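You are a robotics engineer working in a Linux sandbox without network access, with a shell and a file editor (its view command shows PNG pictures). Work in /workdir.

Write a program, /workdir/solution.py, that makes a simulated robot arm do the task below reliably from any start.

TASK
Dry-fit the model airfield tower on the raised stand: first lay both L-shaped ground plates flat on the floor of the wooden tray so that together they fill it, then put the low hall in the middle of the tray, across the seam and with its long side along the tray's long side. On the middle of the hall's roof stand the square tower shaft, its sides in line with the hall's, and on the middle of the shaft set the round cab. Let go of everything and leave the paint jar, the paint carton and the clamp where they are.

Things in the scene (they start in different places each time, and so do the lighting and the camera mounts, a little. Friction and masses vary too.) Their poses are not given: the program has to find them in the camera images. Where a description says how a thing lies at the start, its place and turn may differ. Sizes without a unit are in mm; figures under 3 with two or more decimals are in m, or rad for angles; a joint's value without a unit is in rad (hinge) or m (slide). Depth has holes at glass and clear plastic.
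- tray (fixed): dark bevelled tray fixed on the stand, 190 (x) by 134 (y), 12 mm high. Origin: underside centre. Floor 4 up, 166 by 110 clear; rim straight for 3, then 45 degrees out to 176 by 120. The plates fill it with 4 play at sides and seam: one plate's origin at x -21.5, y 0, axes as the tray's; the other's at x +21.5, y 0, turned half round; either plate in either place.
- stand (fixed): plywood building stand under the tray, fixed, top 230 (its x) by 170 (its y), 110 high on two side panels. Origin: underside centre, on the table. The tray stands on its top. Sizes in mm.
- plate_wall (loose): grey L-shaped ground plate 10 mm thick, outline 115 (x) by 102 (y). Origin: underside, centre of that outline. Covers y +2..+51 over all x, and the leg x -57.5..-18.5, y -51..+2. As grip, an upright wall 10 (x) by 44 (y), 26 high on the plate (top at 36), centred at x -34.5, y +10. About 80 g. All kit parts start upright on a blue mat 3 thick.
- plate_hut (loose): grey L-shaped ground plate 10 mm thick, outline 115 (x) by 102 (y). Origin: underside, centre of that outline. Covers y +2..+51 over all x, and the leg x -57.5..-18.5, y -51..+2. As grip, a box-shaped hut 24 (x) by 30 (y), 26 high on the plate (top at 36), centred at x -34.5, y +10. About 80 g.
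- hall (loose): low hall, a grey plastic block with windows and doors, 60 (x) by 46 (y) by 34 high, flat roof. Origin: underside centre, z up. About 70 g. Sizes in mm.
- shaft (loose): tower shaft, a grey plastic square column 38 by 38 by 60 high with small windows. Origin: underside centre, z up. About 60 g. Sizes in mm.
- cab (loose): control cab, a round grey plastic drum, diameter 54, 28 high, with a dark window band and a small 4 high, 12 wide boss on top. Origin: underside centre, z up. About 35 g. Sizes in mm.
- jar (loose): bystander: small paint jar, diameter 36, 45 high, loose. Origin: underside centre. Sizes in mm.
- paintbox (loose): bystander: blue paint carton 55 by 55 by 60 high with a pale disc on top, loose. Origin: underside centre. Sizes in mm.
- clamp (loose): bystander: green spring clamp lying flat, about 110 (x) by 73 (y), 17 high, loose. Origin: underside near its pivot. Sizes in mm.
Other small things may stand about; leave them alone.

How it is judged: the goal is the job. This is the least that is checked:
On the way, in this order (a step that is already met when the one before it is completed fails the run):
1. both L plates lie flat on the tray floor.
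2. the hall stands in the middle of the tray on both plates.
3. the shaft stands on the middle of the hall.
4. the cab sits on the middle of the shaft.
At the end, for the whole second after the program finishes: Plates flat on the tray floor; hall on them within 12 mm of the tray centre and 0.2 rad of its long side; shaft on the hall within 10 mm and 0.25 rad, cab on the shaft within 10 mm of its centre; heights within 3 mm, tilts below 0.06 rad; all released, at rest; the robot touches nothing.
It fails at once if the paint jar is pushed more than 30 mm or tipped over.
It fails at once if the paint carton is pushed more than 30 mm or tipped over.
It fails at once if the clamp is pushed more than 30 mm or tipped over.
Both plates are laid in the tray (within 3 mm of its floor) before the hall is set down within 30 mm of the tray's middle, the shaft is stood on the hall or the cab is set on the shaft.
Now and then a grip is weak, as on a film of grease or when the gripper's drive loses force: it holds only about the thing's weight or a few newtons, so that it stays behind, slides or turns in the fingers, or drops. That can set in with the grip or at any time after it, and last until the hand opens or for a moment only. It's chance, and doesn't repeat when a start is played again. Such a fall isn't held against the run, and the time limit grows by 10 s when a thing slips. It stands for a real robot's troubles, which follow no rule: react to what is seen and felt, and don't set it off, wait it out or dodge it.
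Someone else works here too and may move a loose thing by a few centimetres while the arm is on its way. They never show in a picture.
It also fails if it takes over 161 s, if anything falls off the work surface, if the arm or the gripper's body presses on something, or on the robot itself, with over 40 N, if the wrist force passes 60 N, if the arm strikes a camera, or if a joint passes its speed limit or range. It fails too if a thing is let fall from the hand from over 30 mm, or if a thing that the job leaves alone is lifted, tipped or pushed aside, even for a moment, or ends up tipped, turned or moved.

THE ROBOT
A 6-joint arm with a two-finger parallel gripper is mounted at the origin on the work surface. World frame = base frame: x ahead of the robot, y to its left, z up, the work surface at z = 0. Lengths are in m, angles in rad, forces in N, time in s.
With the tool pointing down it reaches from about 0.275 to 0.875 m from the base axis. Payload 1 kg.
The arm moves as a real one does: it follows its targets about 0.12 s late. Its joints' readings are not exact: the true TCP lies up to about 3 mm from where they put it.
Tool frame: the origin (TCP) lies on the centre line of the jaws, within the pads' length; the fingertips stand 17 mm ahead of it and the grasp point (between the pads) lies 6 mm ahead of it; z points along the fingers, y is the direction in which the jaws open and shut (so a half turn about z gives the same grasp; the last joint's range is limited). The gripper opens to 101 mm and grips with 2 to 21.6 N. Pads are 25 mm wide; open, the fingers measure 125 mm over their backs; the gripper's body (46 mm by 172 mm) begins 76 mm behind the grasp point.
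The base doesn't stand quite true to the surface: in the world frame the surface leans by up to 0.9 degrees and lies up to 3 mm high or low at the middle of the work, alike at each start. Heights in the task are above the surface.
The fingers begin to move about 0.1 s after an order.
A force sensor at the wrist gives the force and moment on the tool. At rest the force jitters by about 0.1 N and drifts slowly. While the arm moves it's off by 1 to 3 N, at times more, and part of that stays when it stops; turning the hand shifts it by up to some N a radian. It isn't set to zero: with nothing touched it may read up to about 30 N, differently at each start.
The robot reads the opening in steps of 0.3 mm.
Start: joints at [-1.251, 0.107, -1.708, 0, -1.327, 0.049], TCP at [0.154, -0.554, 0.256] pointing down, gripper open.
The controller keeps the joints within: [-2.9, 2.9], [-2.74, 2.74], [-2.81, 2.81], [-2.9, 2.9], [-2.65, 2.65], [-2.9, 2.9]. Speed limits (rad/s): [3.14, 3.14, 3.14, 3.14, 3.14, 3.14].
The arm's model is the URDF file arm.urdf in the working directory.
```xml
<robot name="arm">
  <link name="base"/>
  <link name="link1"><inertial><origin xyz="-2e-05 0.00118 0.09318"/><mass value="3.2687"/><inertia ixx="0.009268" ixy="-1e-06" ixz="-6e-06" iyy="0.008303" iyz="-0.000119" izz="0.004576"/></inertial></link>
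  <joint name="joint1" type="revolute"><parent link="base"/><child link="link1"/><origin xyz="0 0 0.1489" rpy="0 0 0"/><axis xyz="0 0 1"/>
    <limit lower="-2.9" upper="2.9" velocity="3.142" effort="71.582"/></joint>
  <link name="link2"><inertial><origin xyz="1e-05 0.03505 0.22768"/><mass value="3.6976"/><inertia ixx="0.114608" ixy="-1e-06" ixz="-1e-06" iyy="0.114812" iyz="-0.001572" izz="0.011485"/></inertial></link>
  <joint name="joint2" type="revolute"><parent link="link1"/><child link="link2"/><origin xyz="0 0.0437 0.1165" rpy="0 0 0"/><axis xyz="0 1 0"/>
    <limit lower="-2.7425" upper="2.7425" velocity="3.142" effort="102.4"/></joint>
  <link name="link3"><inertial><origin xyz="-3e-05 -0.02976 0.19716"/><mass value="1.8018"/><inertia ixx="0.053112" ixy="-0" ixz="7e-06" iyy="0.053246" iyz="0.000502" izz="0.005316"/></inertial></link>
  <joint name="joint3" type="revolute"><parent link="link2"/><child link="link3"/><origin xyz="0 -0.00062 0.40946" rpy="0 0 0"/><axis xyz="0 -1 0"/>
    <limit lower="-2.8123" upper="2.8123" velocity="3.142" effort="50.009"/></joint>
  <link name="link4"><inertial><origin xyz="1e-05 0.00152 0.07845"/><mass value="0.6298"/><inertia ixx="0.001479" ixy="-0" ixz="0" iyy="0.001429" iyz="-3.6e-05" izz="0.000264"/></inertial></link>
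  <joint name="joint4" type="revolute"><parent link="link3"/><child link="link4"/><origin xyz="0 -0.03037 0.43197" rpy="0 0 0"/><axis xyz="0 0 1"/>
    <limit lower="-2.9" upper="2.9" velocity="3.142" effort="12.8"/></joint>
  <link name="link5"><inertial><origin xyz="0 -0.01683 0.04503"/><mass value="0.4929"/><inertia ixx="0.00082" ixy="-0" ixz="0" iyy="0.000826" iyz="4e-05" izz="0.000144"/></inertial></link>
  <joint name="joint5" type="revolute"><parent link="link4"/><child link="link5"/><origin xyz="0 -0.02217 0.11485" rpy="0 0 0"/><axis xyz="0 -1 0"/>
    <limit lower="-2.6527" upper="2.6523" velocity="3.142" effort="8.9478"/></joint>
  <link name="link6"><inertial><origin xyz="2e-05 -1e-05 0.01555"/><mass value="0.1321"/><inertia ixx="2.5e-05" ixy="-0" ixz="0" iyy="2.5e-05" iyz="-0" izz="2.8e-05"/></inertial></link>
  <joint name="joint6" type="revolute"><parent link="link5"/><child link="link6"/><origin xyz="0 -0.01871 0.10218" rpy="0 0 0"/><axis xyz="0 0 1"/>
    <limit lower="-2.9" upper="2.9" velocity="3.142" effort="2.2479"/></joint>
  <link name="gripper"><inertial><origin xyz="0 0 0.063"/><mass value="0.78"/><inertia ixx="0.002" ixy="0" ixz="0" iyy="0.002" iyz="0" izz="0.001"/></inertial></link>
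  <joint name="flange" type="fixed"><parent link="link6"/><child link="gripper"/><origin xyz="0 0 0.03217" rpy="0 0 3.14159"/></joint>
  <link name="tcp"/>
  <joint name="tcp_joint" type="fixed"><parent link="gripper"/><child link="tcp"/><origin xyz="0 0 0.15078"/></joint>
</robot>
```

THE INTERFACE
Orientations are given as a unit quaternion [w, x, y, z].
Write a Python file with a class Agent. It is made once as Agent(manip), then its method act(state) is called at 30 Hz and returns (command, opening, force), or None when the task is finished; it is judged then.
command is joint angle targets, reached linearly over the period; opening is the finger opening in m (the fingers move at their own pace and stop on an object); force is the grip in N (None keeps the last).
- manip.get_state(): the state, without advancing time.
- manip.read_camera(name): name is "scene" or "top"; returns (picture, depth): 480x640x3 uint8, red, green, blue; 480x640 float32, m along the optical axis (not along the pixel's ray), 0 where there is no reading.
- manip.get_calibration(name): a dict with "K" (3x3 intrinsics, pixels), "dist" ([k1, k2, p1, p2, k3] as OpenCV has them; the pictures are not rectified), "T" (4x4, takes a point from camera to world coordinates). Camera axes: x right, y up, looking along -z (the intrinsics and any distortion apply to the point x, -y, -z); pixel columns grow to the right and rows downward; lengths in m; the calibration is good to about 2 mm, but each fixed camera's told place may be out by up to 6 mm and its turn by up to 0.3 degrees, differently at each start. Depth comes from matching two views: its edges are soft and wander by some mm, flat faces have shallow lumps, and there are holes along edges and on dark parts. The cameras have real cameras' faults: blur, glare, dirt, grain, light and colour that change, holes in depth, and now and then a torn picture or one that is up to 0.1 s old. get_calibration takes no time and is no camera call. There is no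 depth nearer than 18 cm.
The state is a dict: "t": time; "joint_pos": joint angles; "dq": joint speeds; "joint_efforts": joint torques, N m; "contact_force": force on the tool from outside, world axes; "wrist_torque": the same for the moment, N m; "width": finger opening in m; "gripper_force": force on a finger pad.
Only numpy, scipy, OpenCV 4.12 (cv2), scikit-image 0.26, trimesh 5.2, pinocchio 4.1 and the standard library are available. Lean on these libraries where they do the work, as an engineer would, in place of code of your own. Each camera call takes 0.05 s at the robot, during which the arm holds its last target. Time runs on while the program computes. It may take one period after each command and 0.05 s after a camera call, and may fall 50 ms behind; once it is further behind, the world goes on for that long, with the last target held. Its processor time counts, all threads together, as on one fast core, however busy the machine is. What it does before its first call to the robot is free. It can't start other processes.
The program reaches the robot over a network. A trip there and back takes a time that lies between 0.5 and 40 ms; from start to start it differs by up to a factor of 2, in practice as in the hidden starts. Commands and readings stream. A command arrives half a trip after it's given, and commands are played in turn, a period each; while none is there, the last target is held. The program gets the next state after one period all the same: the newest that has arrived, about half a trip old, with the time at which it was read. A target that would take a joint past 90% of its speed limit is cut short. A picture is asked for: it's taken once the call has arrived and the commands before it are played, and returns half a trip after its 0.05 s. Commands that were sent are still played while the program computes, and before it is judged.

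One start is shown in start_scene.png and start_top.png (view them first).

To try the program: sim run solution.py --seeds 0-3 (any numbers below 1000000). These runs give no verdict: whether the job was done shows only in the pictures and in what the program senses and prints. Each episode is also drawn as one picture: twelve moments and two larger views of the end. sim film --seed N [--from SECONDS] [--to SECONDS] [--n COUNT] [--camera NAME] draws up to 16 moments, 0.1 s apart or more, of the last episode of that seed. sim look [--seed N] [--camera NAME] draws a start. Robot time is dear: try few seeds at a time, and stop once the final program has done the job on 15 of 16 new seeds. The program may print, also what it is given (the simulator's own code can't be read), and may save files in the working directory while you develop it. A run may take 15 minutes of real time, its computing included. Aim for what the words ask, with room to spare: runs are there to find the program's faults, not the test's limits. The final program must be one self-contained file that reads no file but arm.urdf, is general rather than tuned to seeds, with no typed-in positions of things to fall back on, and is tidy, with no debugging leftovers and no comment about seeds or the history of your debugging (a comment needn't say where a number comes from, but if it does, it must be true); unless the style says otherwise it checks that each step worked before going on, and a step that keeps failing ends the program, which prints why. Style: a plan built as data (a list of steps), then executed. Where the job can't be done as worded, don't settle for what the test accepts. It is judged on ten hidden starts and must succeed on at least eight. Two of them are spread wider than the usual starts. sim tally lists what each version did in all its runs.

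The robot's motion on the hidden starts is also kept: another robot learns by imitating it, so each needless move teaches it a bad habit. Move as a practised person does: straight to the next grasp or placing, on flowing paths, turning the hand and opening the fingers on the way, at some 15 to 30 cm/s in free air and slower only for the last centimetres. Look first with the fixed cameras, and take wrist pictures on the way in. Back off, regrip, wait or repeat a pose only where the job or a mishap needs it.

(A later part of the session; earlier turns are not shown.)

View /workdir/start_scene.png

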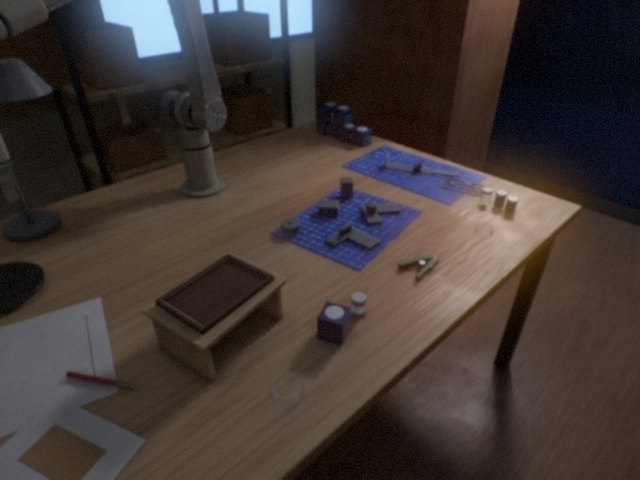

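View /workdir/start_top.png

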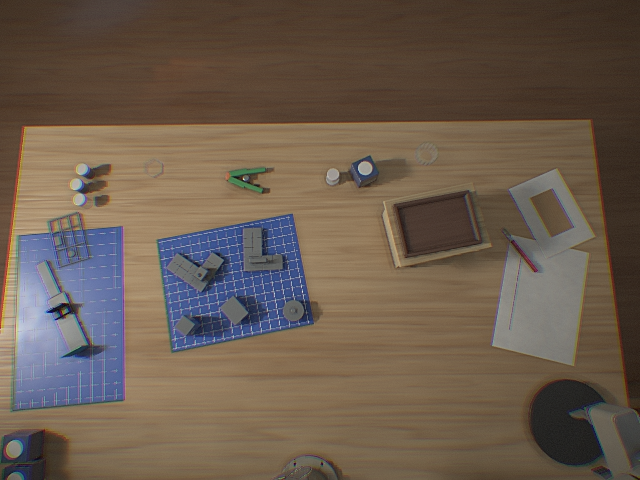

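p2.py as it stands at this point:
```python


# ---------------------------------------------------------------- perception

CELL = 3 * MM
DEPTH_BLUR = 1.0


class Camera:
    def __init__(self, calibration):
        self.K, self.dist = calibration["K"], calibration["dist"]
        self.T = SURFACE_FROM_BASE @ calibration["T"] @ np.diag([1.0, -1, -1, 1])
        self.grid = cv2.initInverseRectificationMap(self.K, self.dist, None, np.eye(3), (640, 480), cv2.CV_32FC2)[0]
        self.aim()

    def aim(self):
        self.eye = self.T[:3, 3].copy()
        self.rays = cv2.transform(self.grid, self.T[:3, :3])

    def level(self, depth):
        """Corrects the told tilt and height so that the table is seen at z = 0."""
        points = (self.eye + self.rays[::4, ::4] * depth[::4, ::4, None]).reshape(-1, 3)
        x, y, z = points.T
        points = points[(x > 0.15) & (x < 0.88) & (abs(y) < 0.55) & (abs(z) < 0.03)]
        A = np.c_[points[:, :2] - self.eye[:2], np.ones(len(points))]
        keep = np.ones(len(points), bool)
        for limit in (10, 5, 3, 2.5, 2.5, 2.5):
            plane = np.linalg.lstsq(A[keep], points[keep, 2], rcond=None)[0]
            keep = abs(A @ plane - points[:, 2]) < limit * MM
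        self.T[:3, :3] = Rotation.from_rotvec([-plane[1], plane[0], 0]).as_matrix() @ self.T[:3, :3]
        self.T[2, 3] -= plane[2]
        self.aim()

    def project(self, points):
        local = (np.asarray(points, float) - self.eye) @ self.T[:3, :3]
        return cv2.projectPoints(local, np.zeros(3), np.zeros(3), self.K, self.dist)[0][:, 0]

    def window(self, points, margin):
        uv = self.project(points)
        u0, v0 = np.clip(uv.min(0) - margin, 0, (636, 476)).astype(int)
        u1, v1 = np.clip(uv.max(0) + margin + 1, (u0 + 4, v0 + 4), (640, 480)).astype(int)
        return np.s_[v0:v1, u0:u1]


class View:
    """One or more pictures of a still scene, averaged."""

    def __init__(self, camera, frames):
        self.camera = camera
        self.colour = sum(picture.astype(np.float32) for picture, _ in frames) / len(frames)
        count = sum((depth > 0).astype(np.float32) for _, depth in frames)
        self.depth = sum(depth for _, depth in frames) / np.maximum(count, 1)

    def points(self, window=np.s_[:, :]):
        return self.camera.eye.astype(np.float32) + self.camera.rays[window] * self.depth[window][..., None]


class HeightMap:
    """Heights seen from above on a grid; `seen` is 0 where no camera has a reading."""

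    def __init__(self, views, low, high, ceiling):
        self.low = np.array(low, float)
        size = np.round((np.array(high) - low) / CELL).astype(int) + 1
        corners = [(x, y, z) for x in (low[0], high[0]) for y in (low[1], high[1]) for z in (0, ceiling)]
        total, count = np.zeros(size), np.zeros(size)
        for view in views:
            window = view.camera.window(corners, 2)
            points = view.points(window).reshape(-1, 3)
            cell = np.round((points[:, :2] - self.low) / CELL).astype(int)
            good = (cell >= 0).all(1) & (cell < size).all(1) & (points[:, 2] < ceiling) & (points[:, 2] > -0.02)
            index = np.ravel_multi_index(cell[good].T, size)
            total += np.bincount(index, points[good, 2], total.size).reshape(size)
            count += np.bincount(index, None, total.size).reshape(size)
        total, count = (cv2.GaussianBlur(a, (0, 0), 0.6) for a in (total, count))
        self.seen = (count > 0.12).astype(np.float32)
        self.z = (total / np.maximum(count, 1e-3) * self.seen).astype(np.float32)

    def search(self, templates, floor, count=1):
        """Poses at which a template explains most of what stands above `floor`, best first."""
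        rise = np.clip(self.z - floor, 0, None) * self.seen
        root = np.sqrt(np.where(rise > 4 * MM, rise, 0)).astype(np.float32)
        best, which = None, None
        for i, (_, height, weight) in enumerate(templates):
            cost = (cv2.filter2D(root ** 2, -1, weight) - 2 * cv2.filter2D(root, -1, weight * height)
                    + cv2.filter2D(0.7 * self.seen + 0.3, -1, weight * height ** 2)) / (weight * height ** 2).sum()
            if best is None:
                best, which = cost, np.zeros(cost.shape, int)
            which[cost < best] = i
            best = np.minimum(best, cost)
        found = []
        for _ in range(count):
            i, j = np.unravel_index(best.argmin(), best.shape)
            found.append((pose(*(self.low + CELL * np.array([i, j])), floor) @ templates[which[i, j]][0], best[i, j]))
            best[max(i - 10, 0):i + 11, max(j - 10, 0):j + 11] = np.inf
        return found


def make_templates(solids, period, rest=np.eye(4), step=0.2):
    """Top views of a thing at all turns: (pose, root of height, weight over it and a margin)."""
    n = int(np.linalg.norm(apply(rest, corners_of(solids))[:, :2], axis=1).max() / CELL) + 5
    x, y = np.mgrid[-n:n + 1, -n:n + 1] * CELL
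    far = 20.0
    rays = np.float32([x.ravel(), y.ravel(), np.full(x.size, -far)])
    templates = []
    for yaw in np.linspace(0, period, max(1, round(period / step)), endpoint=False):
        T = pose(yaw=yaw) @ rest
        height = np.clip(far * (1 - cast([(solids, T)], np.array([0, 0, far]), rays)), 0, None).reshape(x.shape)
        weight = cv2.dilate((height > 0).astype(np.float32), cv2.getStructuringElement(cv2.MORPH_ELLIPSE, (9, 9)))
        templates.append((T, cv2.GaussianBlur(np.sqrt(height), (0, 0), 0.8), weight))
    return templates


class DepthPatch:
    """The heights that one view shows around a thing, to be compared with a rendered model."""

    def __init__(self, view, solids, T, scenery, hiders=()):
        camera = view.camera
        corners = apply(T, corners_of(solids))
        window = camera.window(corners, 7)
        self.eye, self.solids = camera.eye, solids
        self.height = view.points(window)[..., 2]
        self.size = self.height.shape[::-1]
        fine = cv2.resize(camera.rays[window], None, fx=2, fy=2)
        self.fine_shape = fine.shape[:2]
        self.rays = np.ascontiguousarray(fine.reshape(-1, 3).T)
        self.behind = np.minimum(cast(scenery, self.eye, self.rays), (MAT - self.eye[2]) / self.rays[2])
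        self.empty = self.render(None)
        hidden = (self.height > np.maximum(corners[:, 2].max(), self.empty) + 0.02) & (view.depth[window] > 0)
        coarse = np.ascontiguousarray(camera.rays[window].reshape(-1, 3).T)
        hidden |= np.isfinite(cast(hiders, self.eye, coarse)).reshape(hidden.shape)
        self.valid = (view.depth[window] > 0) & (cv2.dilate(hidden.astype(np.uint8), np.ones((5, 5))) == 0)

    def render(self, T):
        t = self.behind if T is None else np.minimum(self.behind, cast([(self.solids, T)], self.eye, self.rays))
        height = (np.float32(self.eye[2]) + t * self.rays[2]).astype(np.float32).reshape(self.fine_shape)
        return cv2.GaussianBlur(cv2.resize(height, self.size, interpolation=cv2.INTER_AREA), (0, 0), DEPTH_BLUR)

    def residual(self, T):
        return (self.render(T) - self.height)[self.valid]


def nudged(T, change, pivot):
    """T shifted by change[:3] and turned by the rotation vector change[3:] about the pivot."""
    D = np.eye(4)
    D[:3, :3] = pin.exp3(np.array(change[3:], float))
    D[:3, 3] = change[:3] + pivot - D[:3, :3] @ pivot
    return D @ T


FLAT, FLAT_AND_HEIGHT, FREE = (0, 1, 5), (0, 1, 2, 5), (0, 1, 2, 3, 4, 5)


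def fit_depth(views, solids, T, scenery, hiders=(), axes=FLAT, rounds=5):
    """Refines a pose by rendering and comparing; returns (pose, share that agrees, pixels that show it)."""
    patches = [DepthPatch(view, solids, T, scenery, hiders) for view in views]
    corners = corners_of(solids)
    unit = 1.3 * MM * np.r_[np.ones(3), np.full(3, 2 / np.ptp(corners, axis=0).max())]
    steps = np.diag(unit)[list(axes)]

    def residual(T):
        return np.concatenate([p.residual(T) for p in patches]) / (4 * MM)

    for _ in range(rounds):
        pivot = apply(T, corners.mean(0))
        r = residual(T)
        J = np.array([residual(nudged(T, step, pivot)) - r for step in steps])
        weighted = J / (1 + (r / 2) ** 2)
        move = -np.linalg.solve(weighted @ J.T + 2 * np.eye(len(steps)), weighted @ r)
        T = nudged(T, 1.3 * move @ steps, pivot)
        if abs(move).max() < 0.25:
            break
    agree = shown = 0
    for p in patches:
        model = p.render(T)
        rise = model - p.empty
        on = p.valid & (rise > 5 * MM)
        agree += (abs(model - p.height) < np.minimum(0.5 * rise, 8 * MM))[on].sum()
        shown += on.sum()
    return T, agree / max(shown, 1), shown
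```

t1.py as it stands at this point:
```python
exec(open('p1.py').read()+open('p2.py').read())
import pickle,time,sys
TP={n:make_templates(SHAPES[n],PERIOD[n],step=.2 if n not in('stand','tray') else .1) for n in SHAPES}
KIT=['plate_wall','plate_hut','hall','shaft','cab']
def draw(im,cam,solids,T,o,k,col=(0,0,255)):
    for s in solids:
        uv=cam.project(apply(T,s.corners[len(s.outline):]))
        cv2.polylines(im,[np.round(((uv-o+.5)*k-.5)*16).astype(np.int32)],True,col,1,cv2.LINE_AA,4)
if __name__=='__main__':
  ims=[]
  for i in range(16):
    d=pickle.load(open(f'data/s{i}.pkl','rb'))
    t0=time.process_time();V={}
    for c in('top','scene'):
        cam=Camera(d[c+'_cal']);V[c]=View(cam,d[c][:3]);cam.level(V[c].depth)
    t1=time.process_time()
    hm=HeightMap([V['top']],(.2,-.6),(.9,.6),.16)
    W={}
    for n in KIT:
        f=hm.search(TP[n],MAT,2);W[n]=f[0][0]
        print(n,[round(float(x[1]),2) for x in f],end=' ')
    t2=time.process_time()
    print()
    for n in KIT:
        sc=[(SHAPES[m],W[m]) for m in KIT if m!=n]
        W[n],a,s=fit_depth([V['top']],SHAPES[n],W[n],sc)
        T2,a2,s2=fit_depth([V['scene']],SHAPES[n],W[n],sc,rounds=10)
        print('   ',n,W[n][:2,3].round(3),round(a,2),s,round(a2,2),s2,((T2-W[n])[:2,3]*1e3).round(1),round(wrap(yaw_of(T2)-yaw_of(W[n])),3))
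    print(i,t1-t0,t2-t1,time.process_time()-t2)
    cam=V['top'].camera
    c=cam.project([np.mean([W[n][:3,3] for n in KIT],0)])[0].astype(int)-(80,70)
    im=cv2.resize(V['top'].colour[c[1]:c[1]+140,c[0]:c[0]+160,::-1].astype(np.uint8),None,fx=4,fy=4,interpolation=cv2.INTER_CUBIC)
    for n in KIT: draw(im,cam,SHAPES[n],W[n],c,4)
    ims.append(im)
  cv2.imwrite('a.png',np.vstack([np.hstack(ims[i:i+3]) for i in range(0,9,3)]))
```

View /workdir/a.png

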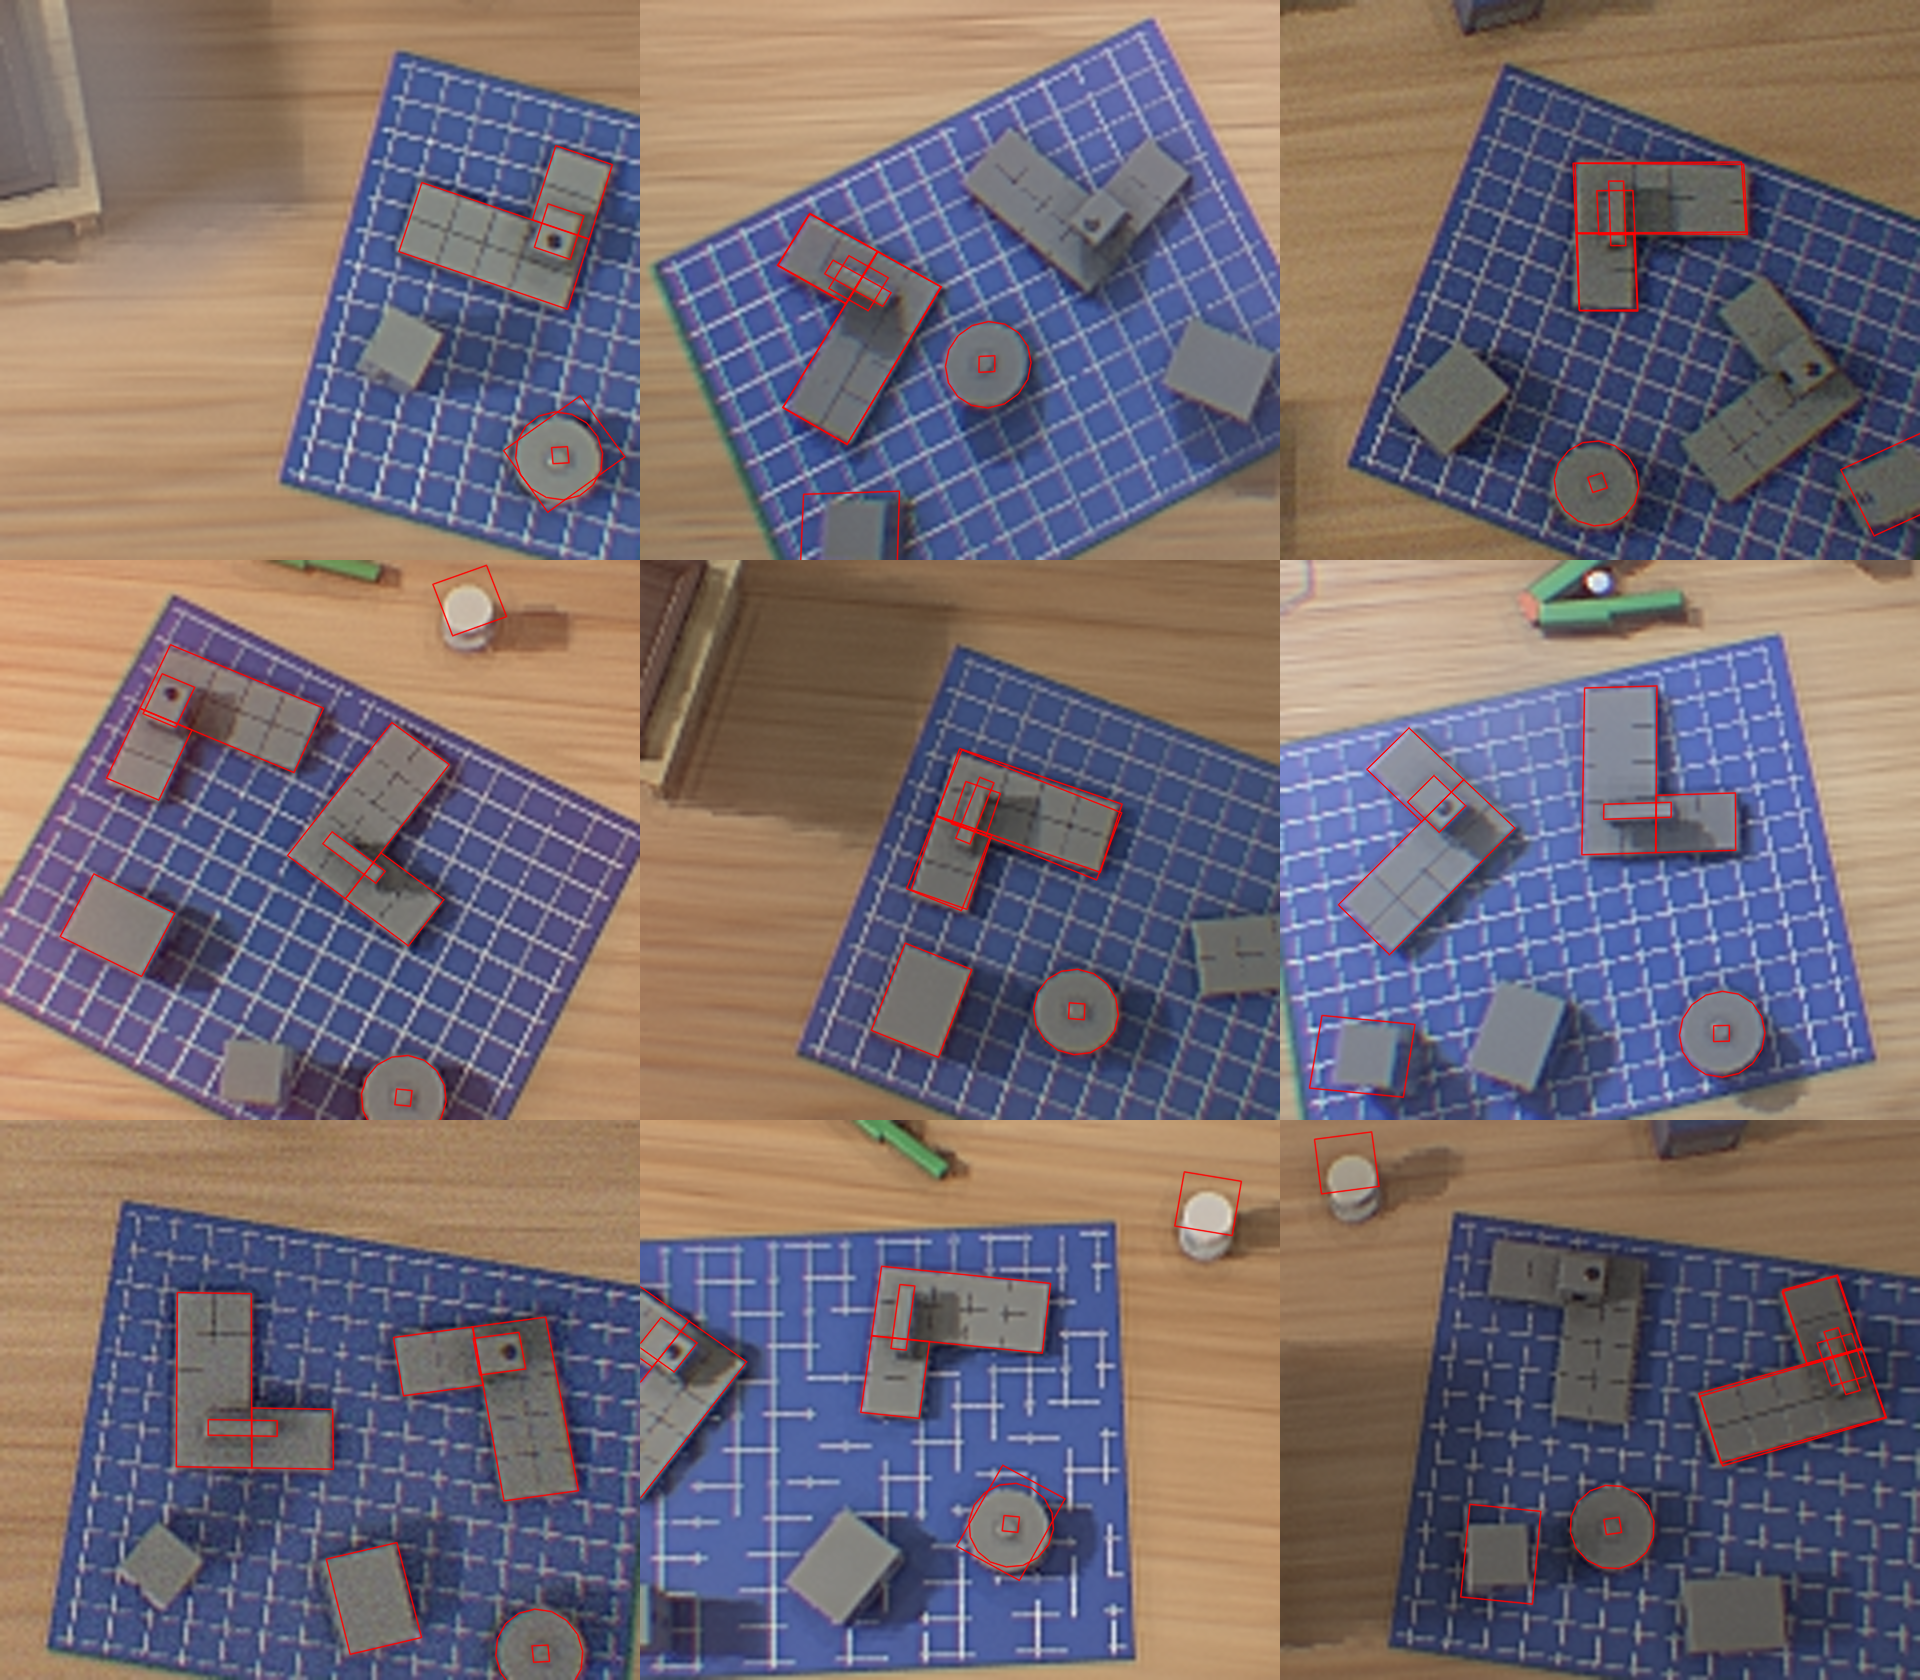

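```bash
cd /workdir; python - <<'E'
s=open('p2.py').read()
a=s.index('class HeightMap');b=s.index('class DepthPatch')
s=s[:a]+'''class HeightMap:
    """Heights seen from above on a grid, NaN where no camera has a reading."""

    def __init__(self, views, low, high, ceiling):
        self.low = np.array(low, float)
        size = np.round((np.array(high) - low) / CELL).astype(int) + 1
        corners = [(x, y, z) for x in (low[0], high[0]) for y in (low[1], high[1]) for z in (0, ceiling)]
        z = np.full(size, -1, np.float32)
        for view in views:
            points = view.points(view.camera.window(corners, 2)).reshape(-1, 3)
            points = points[(points[:, 2] < ceiling) & (points[:, 2] > -0.02)]
            cell = np.round((points[:, :2] - self.low) / CELL).astype(int)
            good = (cell >= 0).all(1) & (cell < size).all(1)
            np.maximum.at(z, tuple(cell[good].T), points[good, 2])
        z = np.where(z > -1, z, cv2.morphologyEx(z, cv2.MORPH_CLOSE, np.ones((3, 3))))
        self.z = np.where(z > -1, z, np.nan)

    def search(self, template, floor, count=1):
        """The poses at which a template fits best, with the share of it that fits."""
        rise = np.pad(self.z - np.float32(floor), template.reach, constant_values=np.nan)
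        cells = np.argwhere(abs(self.z - floor - template.top) < 9 * MM)
        cells = cells[cells.sum(1) % 2 == 0]
        if not len(cells):
            return []
        stride = (rise.shape[1], 1)
        seen = rise.ravel()[((cells + template.reach) @ stride)[:, None, None] + template.cells @ stride]
        error = np.where(template.heights > 0, abs(seen - template.heights), seen)
        score = np.nan_to_num(np.clip(1.3 - error / template.tolerance, 0, 1), nan=0.5).mean(2)
        turn, score = score.argmax(1), score.max(1)
        found = []
        while len(found) < count and score.max() > 0.5:
            i = score.argmax()
            found.append((pose(*(self.low + CELL * cells[i]), floor) @ template.poses[turn[i]], score[i]))
            score[abs(cells - cells[i]).max(1) < 10] = 0
        return found


class Template:
    """Spots on and around a thing with their heights, at all turns about its highest face."""

    def __init__(self, solids, period, rest=np.eye(4), spots=40):
        n, far = 150, 20.0
        x, y = np.mgrid[-n:n + 1, -n:n + 1] * MM
        rays = np.float32([x.ravel(), y.ravel(), np.full(x.size, -far)])
        height = np.clip(far * (1 - cast([(solids, rest)], np.array([0, 0, far]), rays)), 0, None).reshape(x.shape)
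        xy = np.dstack([x, y])
        self.top = height.max()
        anchor = xy[height > self.top - MM].mean(0)

        def spread(mask):
            pool = np.argwhere(mask)
            picked, distance = [], np.full(len(pool), np.inf)
            for _ in range(spots):
                picked.append(pool[distance.argmax()])
                distance = np.minimum(distance, np.linalg.norm(pool - picked[-1], axis=1))
            return picked

        def grown(a, radius):
            return cv2.dilate(a, cv2.getStructuringElement(cv2.MORPH_ELLIPSE, (2 * radius + 1,) * 2))

        on = (height > 0) & (grown(height, 4) + grown(-height, 4) < 6 * MM)
        around = (grown(height, 7) == 0) & (grown(height, 9) > 0)
        index = tuple(np.array(spread(on) + spread(around)).T)
        self.heights = height[index].astype(np.float32)
        self.tolerance = np.float32(np.where(self.heights > 0, 6 * MM, max(6 * MM, np.median(height[on]) / 2)))
        offsets = np.c_[xy[index] - anchor, np.zeros(2 * spots)]
        step = 8 * MM / np.linalg.norm(offsets, axis=1).max()
        turns = [pose(yaw=a) for a in np.linspace(0, period, max(1, round(period / step)), endpoint=False)]
        self.poses = [turn @ pose(*-anchor) @ rest for turn in turns]
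        self.cells = np.round([apply(turn, offsets)[:, :2] / CELL for turn in turns]).astype(int)
        self.reach = abs(self.cells).max()


'''+s[b:]
open('p2.py','w').write(s)
s=open('t1.py').read()
s=s.replace("make_templates(SHAPES[n],PERIOD[n],step=.2 if n not in('stand','tray') else .1)","Template(SHAPES[n],PERIOD[n])").replace("MAT,2)","MAT,3)")
s=s.replace("    print(i,t1","""    e=[]
    for c in V:
      for DEPTH_BLUR in(.7,1,1.3,1.6,2):
        e.append(np.mean([np.minimum(abs(DepthPatch(V[c],SHAPES[n],W[n],[]).residual(fit_depth([V[c]],SHAPES[n],W[n],[])[0])),.01).mean() for n in KIT])*1e3)
    print(np.round(e,2));DEPTH_BLUR=1
    print(i,t1""")
open('t1.py','w').write(s)
E
OMP_NUM_THREADS=1 python t1.py
```

```text
plate_wall [0.9, 0.88, 0.6] plate_hut [0.92, 0.89, 0.6] hall [0.88, 0.67, 0.64] shaft [0.84, 0.74] cab [0.87, 0.6, 0.57] 
    plate_wall [ 0.556 -0.386] 0.89 1140 0.95 1519 [-0.3 -4.5] -0.013
    plate_hut [ 0.594 -0.22 ] 0.97 1123 0.93 1149 [ 1.6 -3.1] -0.042
    hall [ 0.396 -0.385] 0.95 615 0.9 696 [ 2.  -2.4] 0.001
    shaft [ 0.499 -0.141] 0.71 366 0.85 505 [ 2.1 -8.9] -0.18
    cab [ 0.43 -0.24] 0.89 457 0.96 450 [ 0.9 -4. ] -0.159
[2.26 2.12 2.03 2.01 2.11 2.32 2.26 2.24 2.26 2.37]
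0 0.16233031799999997 0.28144103500000006 0.529419689
plate_wall [0.9, 0.87, 0.6] plate_hut [0.91, 0.88, 0.6] hall [0.87, 0.64, 0.63] shaft [0.85, 0.56, 0.54] cab [0.88, 0.66, 0.62] 
    plate_wall [0.47  0.345] 0.93 1156 0.96 494 [ 3.5 -2.8] -0.01
    plate_hut [0.562 0.187] 0.88 1100 0.91 611 [  7.8 -10.7] -0.053
    hall [0.429 0.089] 0.9 538 0.96 436 [10.4 -7.5] 0.012
    shaft [0.34  0.312] 0.87 416 0.9 345 [ 7.9 -9.9] 0.041
    cab [0.44  0.237] 0.9 441 0.96 264 [10.9 -6.8] 0.002
[2.4  2.24 2.14 2.12 2.26 2.59 2.49 2.45 2.46 2.57]
1 0.17931656299999998 0.17682310600000029 0.4819205789999996
plate_wall [0.88, 0.87, 0.6] plate_hut [0.9, 0.88, 0.62] hall [0.89, 0.66, 0.62] shaft [0.83, 0.69] cab [0.9, 0.61, 0.57] 
    plate_wall [ 0.598 -0.267] 0.94 1045 0.99 1206 [-7.3 -0.8] -0.022
    plate_hut [ 0.491 -0.307] 0.96 1111 0.99 1075 [-7.3 -0.6] 0.013
    hall [ 0.499 -0.113] 0.92 510 0.95 522 [-4.5 -0.8] -0.013
    shaft [ 0.415 -0.383] 0.89 410 0.93 688 [-7.6  0.6] -0.003
    cab [ 0.436 -0.199] 0.89 428 0.97 410 [-9.7  1.5] 0.15
[2.35 2.18 2.09 2.11 2.27 1.97 1.86 1.83 1.87 2.  ]
2 0.18622752100000017 0.24426546300000007 0.4973633449999997
plate_wall [0.88, 0.85, 0.59] plate_hut [0.88, 0.86, 0.61] hall [0.88, 0.64, 0.61] shaft [0.84, 0.69, 0.55] cab [0.88, 0.61, 0.59] 
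    plate_wall [0.647 0.202] 0.43 58 0.78 74 [-3.7  2.4] 0.003
    plate_hut [0.646 0.203] 0.59 111 0.79 97 [-4.6  1.6] 0.045
    hall [0.513 0.247] 0.78 523 0.95 391 [-4.9  2.9] 0.136
    shaft [0.425 0.145] 0.83 355 0.87 407 [-3.  -0.3] 0.017
    cab [0.42 0.05] 0.89 412 0.99 307 [-0.6 -1. ] -0.022
[2.6  2.49 2.4  2.4  2.52 2.22 2.15 2.14 2.19 2.3 ]
3 0.1413391690000001 0.18551816100000007 0.34155124300000006
plate_wall [0.88, 0.86, 0.59] plate_hut [0.9, 0.86, 0.59] hall [0.89, 0.66, 0.59] shaft [0.85, 0.74] cab [0.89, 0.68, 0.59] 
    plate_wall [ 0.527 -0.315] 0.02 50 0.28 79 [ 0.1 -2.6] 0.025
    plate_hut [ 0.528 -0.315] 0.58 115 0.86 155 [-1.  -2.4] 0.058
    hall [ 0.446 -0.084] 0.96 520 0.96 492 [-1.6 -1.9] 0.006
    shaft [ 0.363 -0.288] 0.91 408 0.9 617 [ 0.2 -1. ] 0.013
    cab [ 0.447 -0.183] 0.86 427 0.94 427 [ 0.6 -3.4] -0.034
[2.27 2.09 1.98 1.98 2.13 1.94 1.87 1.86 1.9  2.02]
4 0.1341988840000008 0.15759019699999932 0.3414932000000004
plate_wall [0.91, 0.9, 0.59] plate_hut [0.94, 0.89, 0.61] hall [0.86, 0.65, 0.63] shaft [0.83, 0.75, 0.52] cab [0.91, 0.64, 0.6] 
    plate_wall [0.654 0.164] 0.91 1060 0.97 729 [ 0.8 -0.3] 0.075
    plate_hut [0.623 0.339] 0.95 1091 1.0 557 [ 1.1 -1.6] -0.016
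    hall [0.482 0.263] 0.85 568 0.95 365 [ 3.1 -4.7] -0.08
    shaft [0.476 0.351] 0.86 422 0.9 359 [-2.3 -0.1] 0.229
    cab [0.471 0.132] 0.92 432 0.92 302 [3.5 1.3] 0.018
[2.22 2.07 1.96 1.96 2.1  2.59 2.54 2.53 2.58 2.72]
5 0.13924710400000073 0.19374750999999968 0.28341676299999996
plate_wall [0.93, 0.9, 0.6] plate_hut [0.94, 0.91, 0.62] hall [0.86, 0.67, 0.65] shaft [0.86, 0.69] cab [0.91, 0.65, 0.61] 
    plate_wall [ 0.539 -0.136] 0.94 1128 0.97 973 [ 1.1 -3.6] -0.026
    plate_hut [ 0.521 -0.287] 0.97 1138 0.96 1267 [ 2.  -4.2] -0.026
    hall [ 0.399 -0.208] 0.8 560 0.9 599 [ 5.6 -4.3] 0.063
    shaft [ 0.417 -0.076] 0.86 340 0.87 454 [ 2.8 -4.8] 0.059
    cab [ 0.368 -0.314] 0.98 467 0.94 468 [ 6.1 -6.3] 0.038
[2.13 1.95 1.86 1.88 2.02 2.35 2.25 2.22 2.25 2.36]
6 0.1328817280000001 0.15667773699999987 0.320784937
plate_wall [0.88, 0.86, 0.62] plate_hut [0.89, 0.86, 0.63] hall [0.88, 0.67, 0.62] shaft [0.85, 0.67] cab [0.9, 0.61, 0.59] 
    plate_wall [0.639 0.115] 0.95 1051 0.97 829 [ 6.6 -0.9] 0.001
    plate_hut [0.59  0.325] 0.95 1086 0.98 599 [7.6 1.3] 0.004
    hall [0.482 0.164] 0.93 546 0.95 388 [9.7 2.6] -0.066
    shaft [0.434 0.294] 0.62 420 0.9 379 [8.2 2.2] -0.044
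    cab [0.519 0.064] 0.94 424 0.95 346 [2.5 6. ] -0.012
[2.27 2.17 2.09 2.04 2.15 2.56 2.46 2.41 2.44 2.58]
7 0.13438967499999954 0.19087494700000018 0.3086343490000001
plate_wall [0.89, 0.88, 0.61] plate_hut [0.9, 0.88, 0.61] hall [0.9, 0.64, 0.64] shaft [0.84, 0.74, 0.54] cab [0.88, 0.65, 0.57] 
    plate_wall [ 0.619 -0.259] 0.95 1076 0.97 1254 [3.9 6.4] -0.005
    plate_hut [ 0.66  -0.114] 0.95 1048 0.98 1162 [2.3 2.7] 0.004
    hall [ 0.456 -0.206] 0.93 551 0.92 617 [6.5 2.5] 0.033
    shaft [ 0.506 -0.057] 0.69 333 0.94 531 [4.4 3.4] -0.099
    cab [ 0.521 -0.133] 0.93 418 0.97 429 [1.9 2.6] 0.013
[2.33 2.16 2.06 2.05 2.2  2.05 1.98 1.93 1.94 2.03]
8 0.13800645899999964 0.18033166699999992 0.35340595600000047
plate_wall [0.87, 0.86, 0.58] plate_hut [0.9, 0.87, 0.6] hall [0.88, 0.62, 0.61] shaft [0.89, 0.68, 0.54] cab [0.91, 0.62, 0.59] 
    plate_wall [0.556 0.188] 0.72 83 0.74 119 [-11.6   3.8] -0.002
    plate_hut [0.555 0.189] 0.93 112 0.87 101 [-9.8  1.5] 0.074
    hall [0.425 0.415] 0.88 616 0.98 322 [-6.  -4.2] 0.014
    shaft [0.399 0.304] 0.87 421 0.86 326 [-10.1  -3.3] 0.006
    cab [0.416 0.209] 0.91 444 0.99 257 [-11.6  -0.8] 0.077
[2.19 2.06 1.99 2.   2.11 2.56 2.43 2.43 2.5  2.68]
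9 0.1392069410000003 0.2051334330000003 0.3617899289999995
plate_wall [0.91, 0.9, 0.6] plate_hut [0.94, 0.88, 0.6] hall [0.88, 0.63, 0.61] shaft [0.85, 0.64] cab [0.91, 0.63, 0.57] 
    plate_wall [ 0.529 -0.223] 0.14 44 0.76 149 [-2.8  6.5] 0.035
    plate_hut [ 0.529 -0.222] 0.83 113 0.95 203 [-2.5  7.6] 0.075
    hall [0.453 0.008] 0.94 514 0.96 471 [1.1 8.7] -0.059
    shaft [ 0.407 -0.244] 0.93 377 0.94 569 [-2.3  6. ] 0.05
    cab [ 0.415 -0.144] 0.97 420 0.96 398 [-0.2  7.3] 0.014
[2.11 1.91 1.8  1.83 2.03 2.14 2.07 2.07 2.12 2.26]
10 0.13953990999999988 0.21878683199999927 0.5789319969999998
plate_wall [0.89, 0.87, 0.59] plate_hut [0.91, 0.89, 0.6] hall [0.86, 0.76, 0.64] shaft [0.83, 0.63] cab [0.88, 0.69, 0.6] 
    plate_wall [ 0.619 -0.167] 0.98 1047 0.98 1177 [-2.7 -4.3] 0.035
    plate_hut [ 0.56  -0.345] 0.97 1101 0.94 1423 [-0.3 -4.1] 0.031
    hall [ 0.496 -0.101] 0.94 508 0.97 512 [-3.2 -3.4] 0.037
    shaft [ 0.423 -0.36 ] 0.84 427 0.87 615 [-3.8 -3.1] -0.039
    cab [ 0.474 -0.246] 0.93 430 0.98 491 [-1.8 -3.8] 0.064
[2.24 2.07 1.99 2.02 2.17 2.02 1.93 1.92 1.99 2.17]
11 0.13796874500000023 0.1590589480000002 0.33741629100000026
plate_wall [0.89, 0.86, 0.58] plate_hut [0.9, 0.87, 0.61] hall [0.89, 0.64, 0.63] shaft [0.8, 0.71] cab [0.88, 0.58, 0.55] 
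    plate_wall [0.604 0.19 ] 0.96 1092 0.99 634 [1.  2.8] -0.014
    plate_hut [0.559 0.385] 0.94 1150 0.89 489 [2.1 3.6] 0.017
    hall [0.451 0.246] 0.9 570 0.94 373 [0.9 3.7] 0.038
    shaft [0.479 0.137] 0.75 363 0.94 466 [0.9 3.3] -0.023
    cab [0.437 0.353] 0.91 468 0.98 240 [-0.6  0.6] -0.0
[2.27 2.13 2.05 2.05 2.17 2.76 2.67 2.63 2.67 2.8 ]
12 0.13206729900000092 0.23501128099999846 0.39756130000000134
plate_wall [0.89, 0.89, 0.6] plate_hut [0.91, 0.87, 0.61] hall [0.91, 0.63, 0.62] shaft [0.8, 0.72, 0.51] cab [0.87, 0.61, 0.58] 
    plate_wall [0.607 0.344] 0.0 38 0.76 70 [-6.4  0.7] -0.015
    plate_hut [0.607 0.343] 0.59 117 0.78 50 [-4.8  1.2] 0.02
    hall [0.482 0.287] 0.91 557 0.97 356 [-4.  -0.8] -0.054
    shaft [0.397 0.157] 0.75 366 0.87 365 [-5.7  2.1] 0.084
    cab [0.456 0.376] 0.96 453 0.95 223 [-5.8 -2.2] 0.158
[2.32 2.19 2.12 2.11 2.22 3.03 2.96 2.98 3.06 3.24]
13 0.19565415499999972 0.21339500599999894 0.47943383299999986
plate_wall [0.91, 0.89, 0.59] plate_hut [0.91, 0.88, 0.61] hall [0.87, 0.67, 0.62] shaft [0.82, 0.52] cab [0.94, 0.63, 0.59] 
    plate_wall [0.531 0.405] 0.14 44 0.79 34 [-2.7 -5.6] 0.033
    plate_hut [0.53  0.404] 0.75 121 0.94 49 [-1.1 -5.1] 0.071
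    hall [0.366 0.436] 0.9 633 0.85 182 [ 2.7 -8.6] 0.151
    shaft [0.415 0.36 ] 0.89 438 0.94 339 [ 2.2 -5.4] 0.047
    cab [0.398 0.175] 0.93 444 0.97 269 [-5.3 -5.8] 0.115
[2.29 2.15 2.06 2.06 2.17 2.75 2.68 2.67 2.76 2.93]
14 0.14698952100000007 0.22226908500000064 0.3170373840000007
plate_wall [0.87, 0.83, 0.59] plate_hut [0.87, 0.86, 0.6] hall [0.92, 0.64, 0.62] shaft [0.8, 0.69] cab [0.87, 0.6, 0.59] 
    plate_wall [0.679 0.028] 0.77 57 0.62 90 [-6.9 -3.3] 0.022
    plate_hut [0.678 0.027] 0.05 109 0.36 117 [-4.7 -3.1] 0.049
    hall [ 0.542 -0.08 ] 0.91 517 0.96 594 [-6.1 -0.4] -0.009
    shaft [0.531 0.038] 0.81 348 0.9 499 [-3.9 -2.8] 0.046
    cab [ 0.584 -0.165] 0.96 407 0.99 491 [-4.3 -0.9] 0.162
[2.26 2.09 1.99 1.98 2.1  2.31 2.24 2.25 2.31 2.45]
15 0.18624248099999896 0.18997474800000091 0.45414587900000036
```

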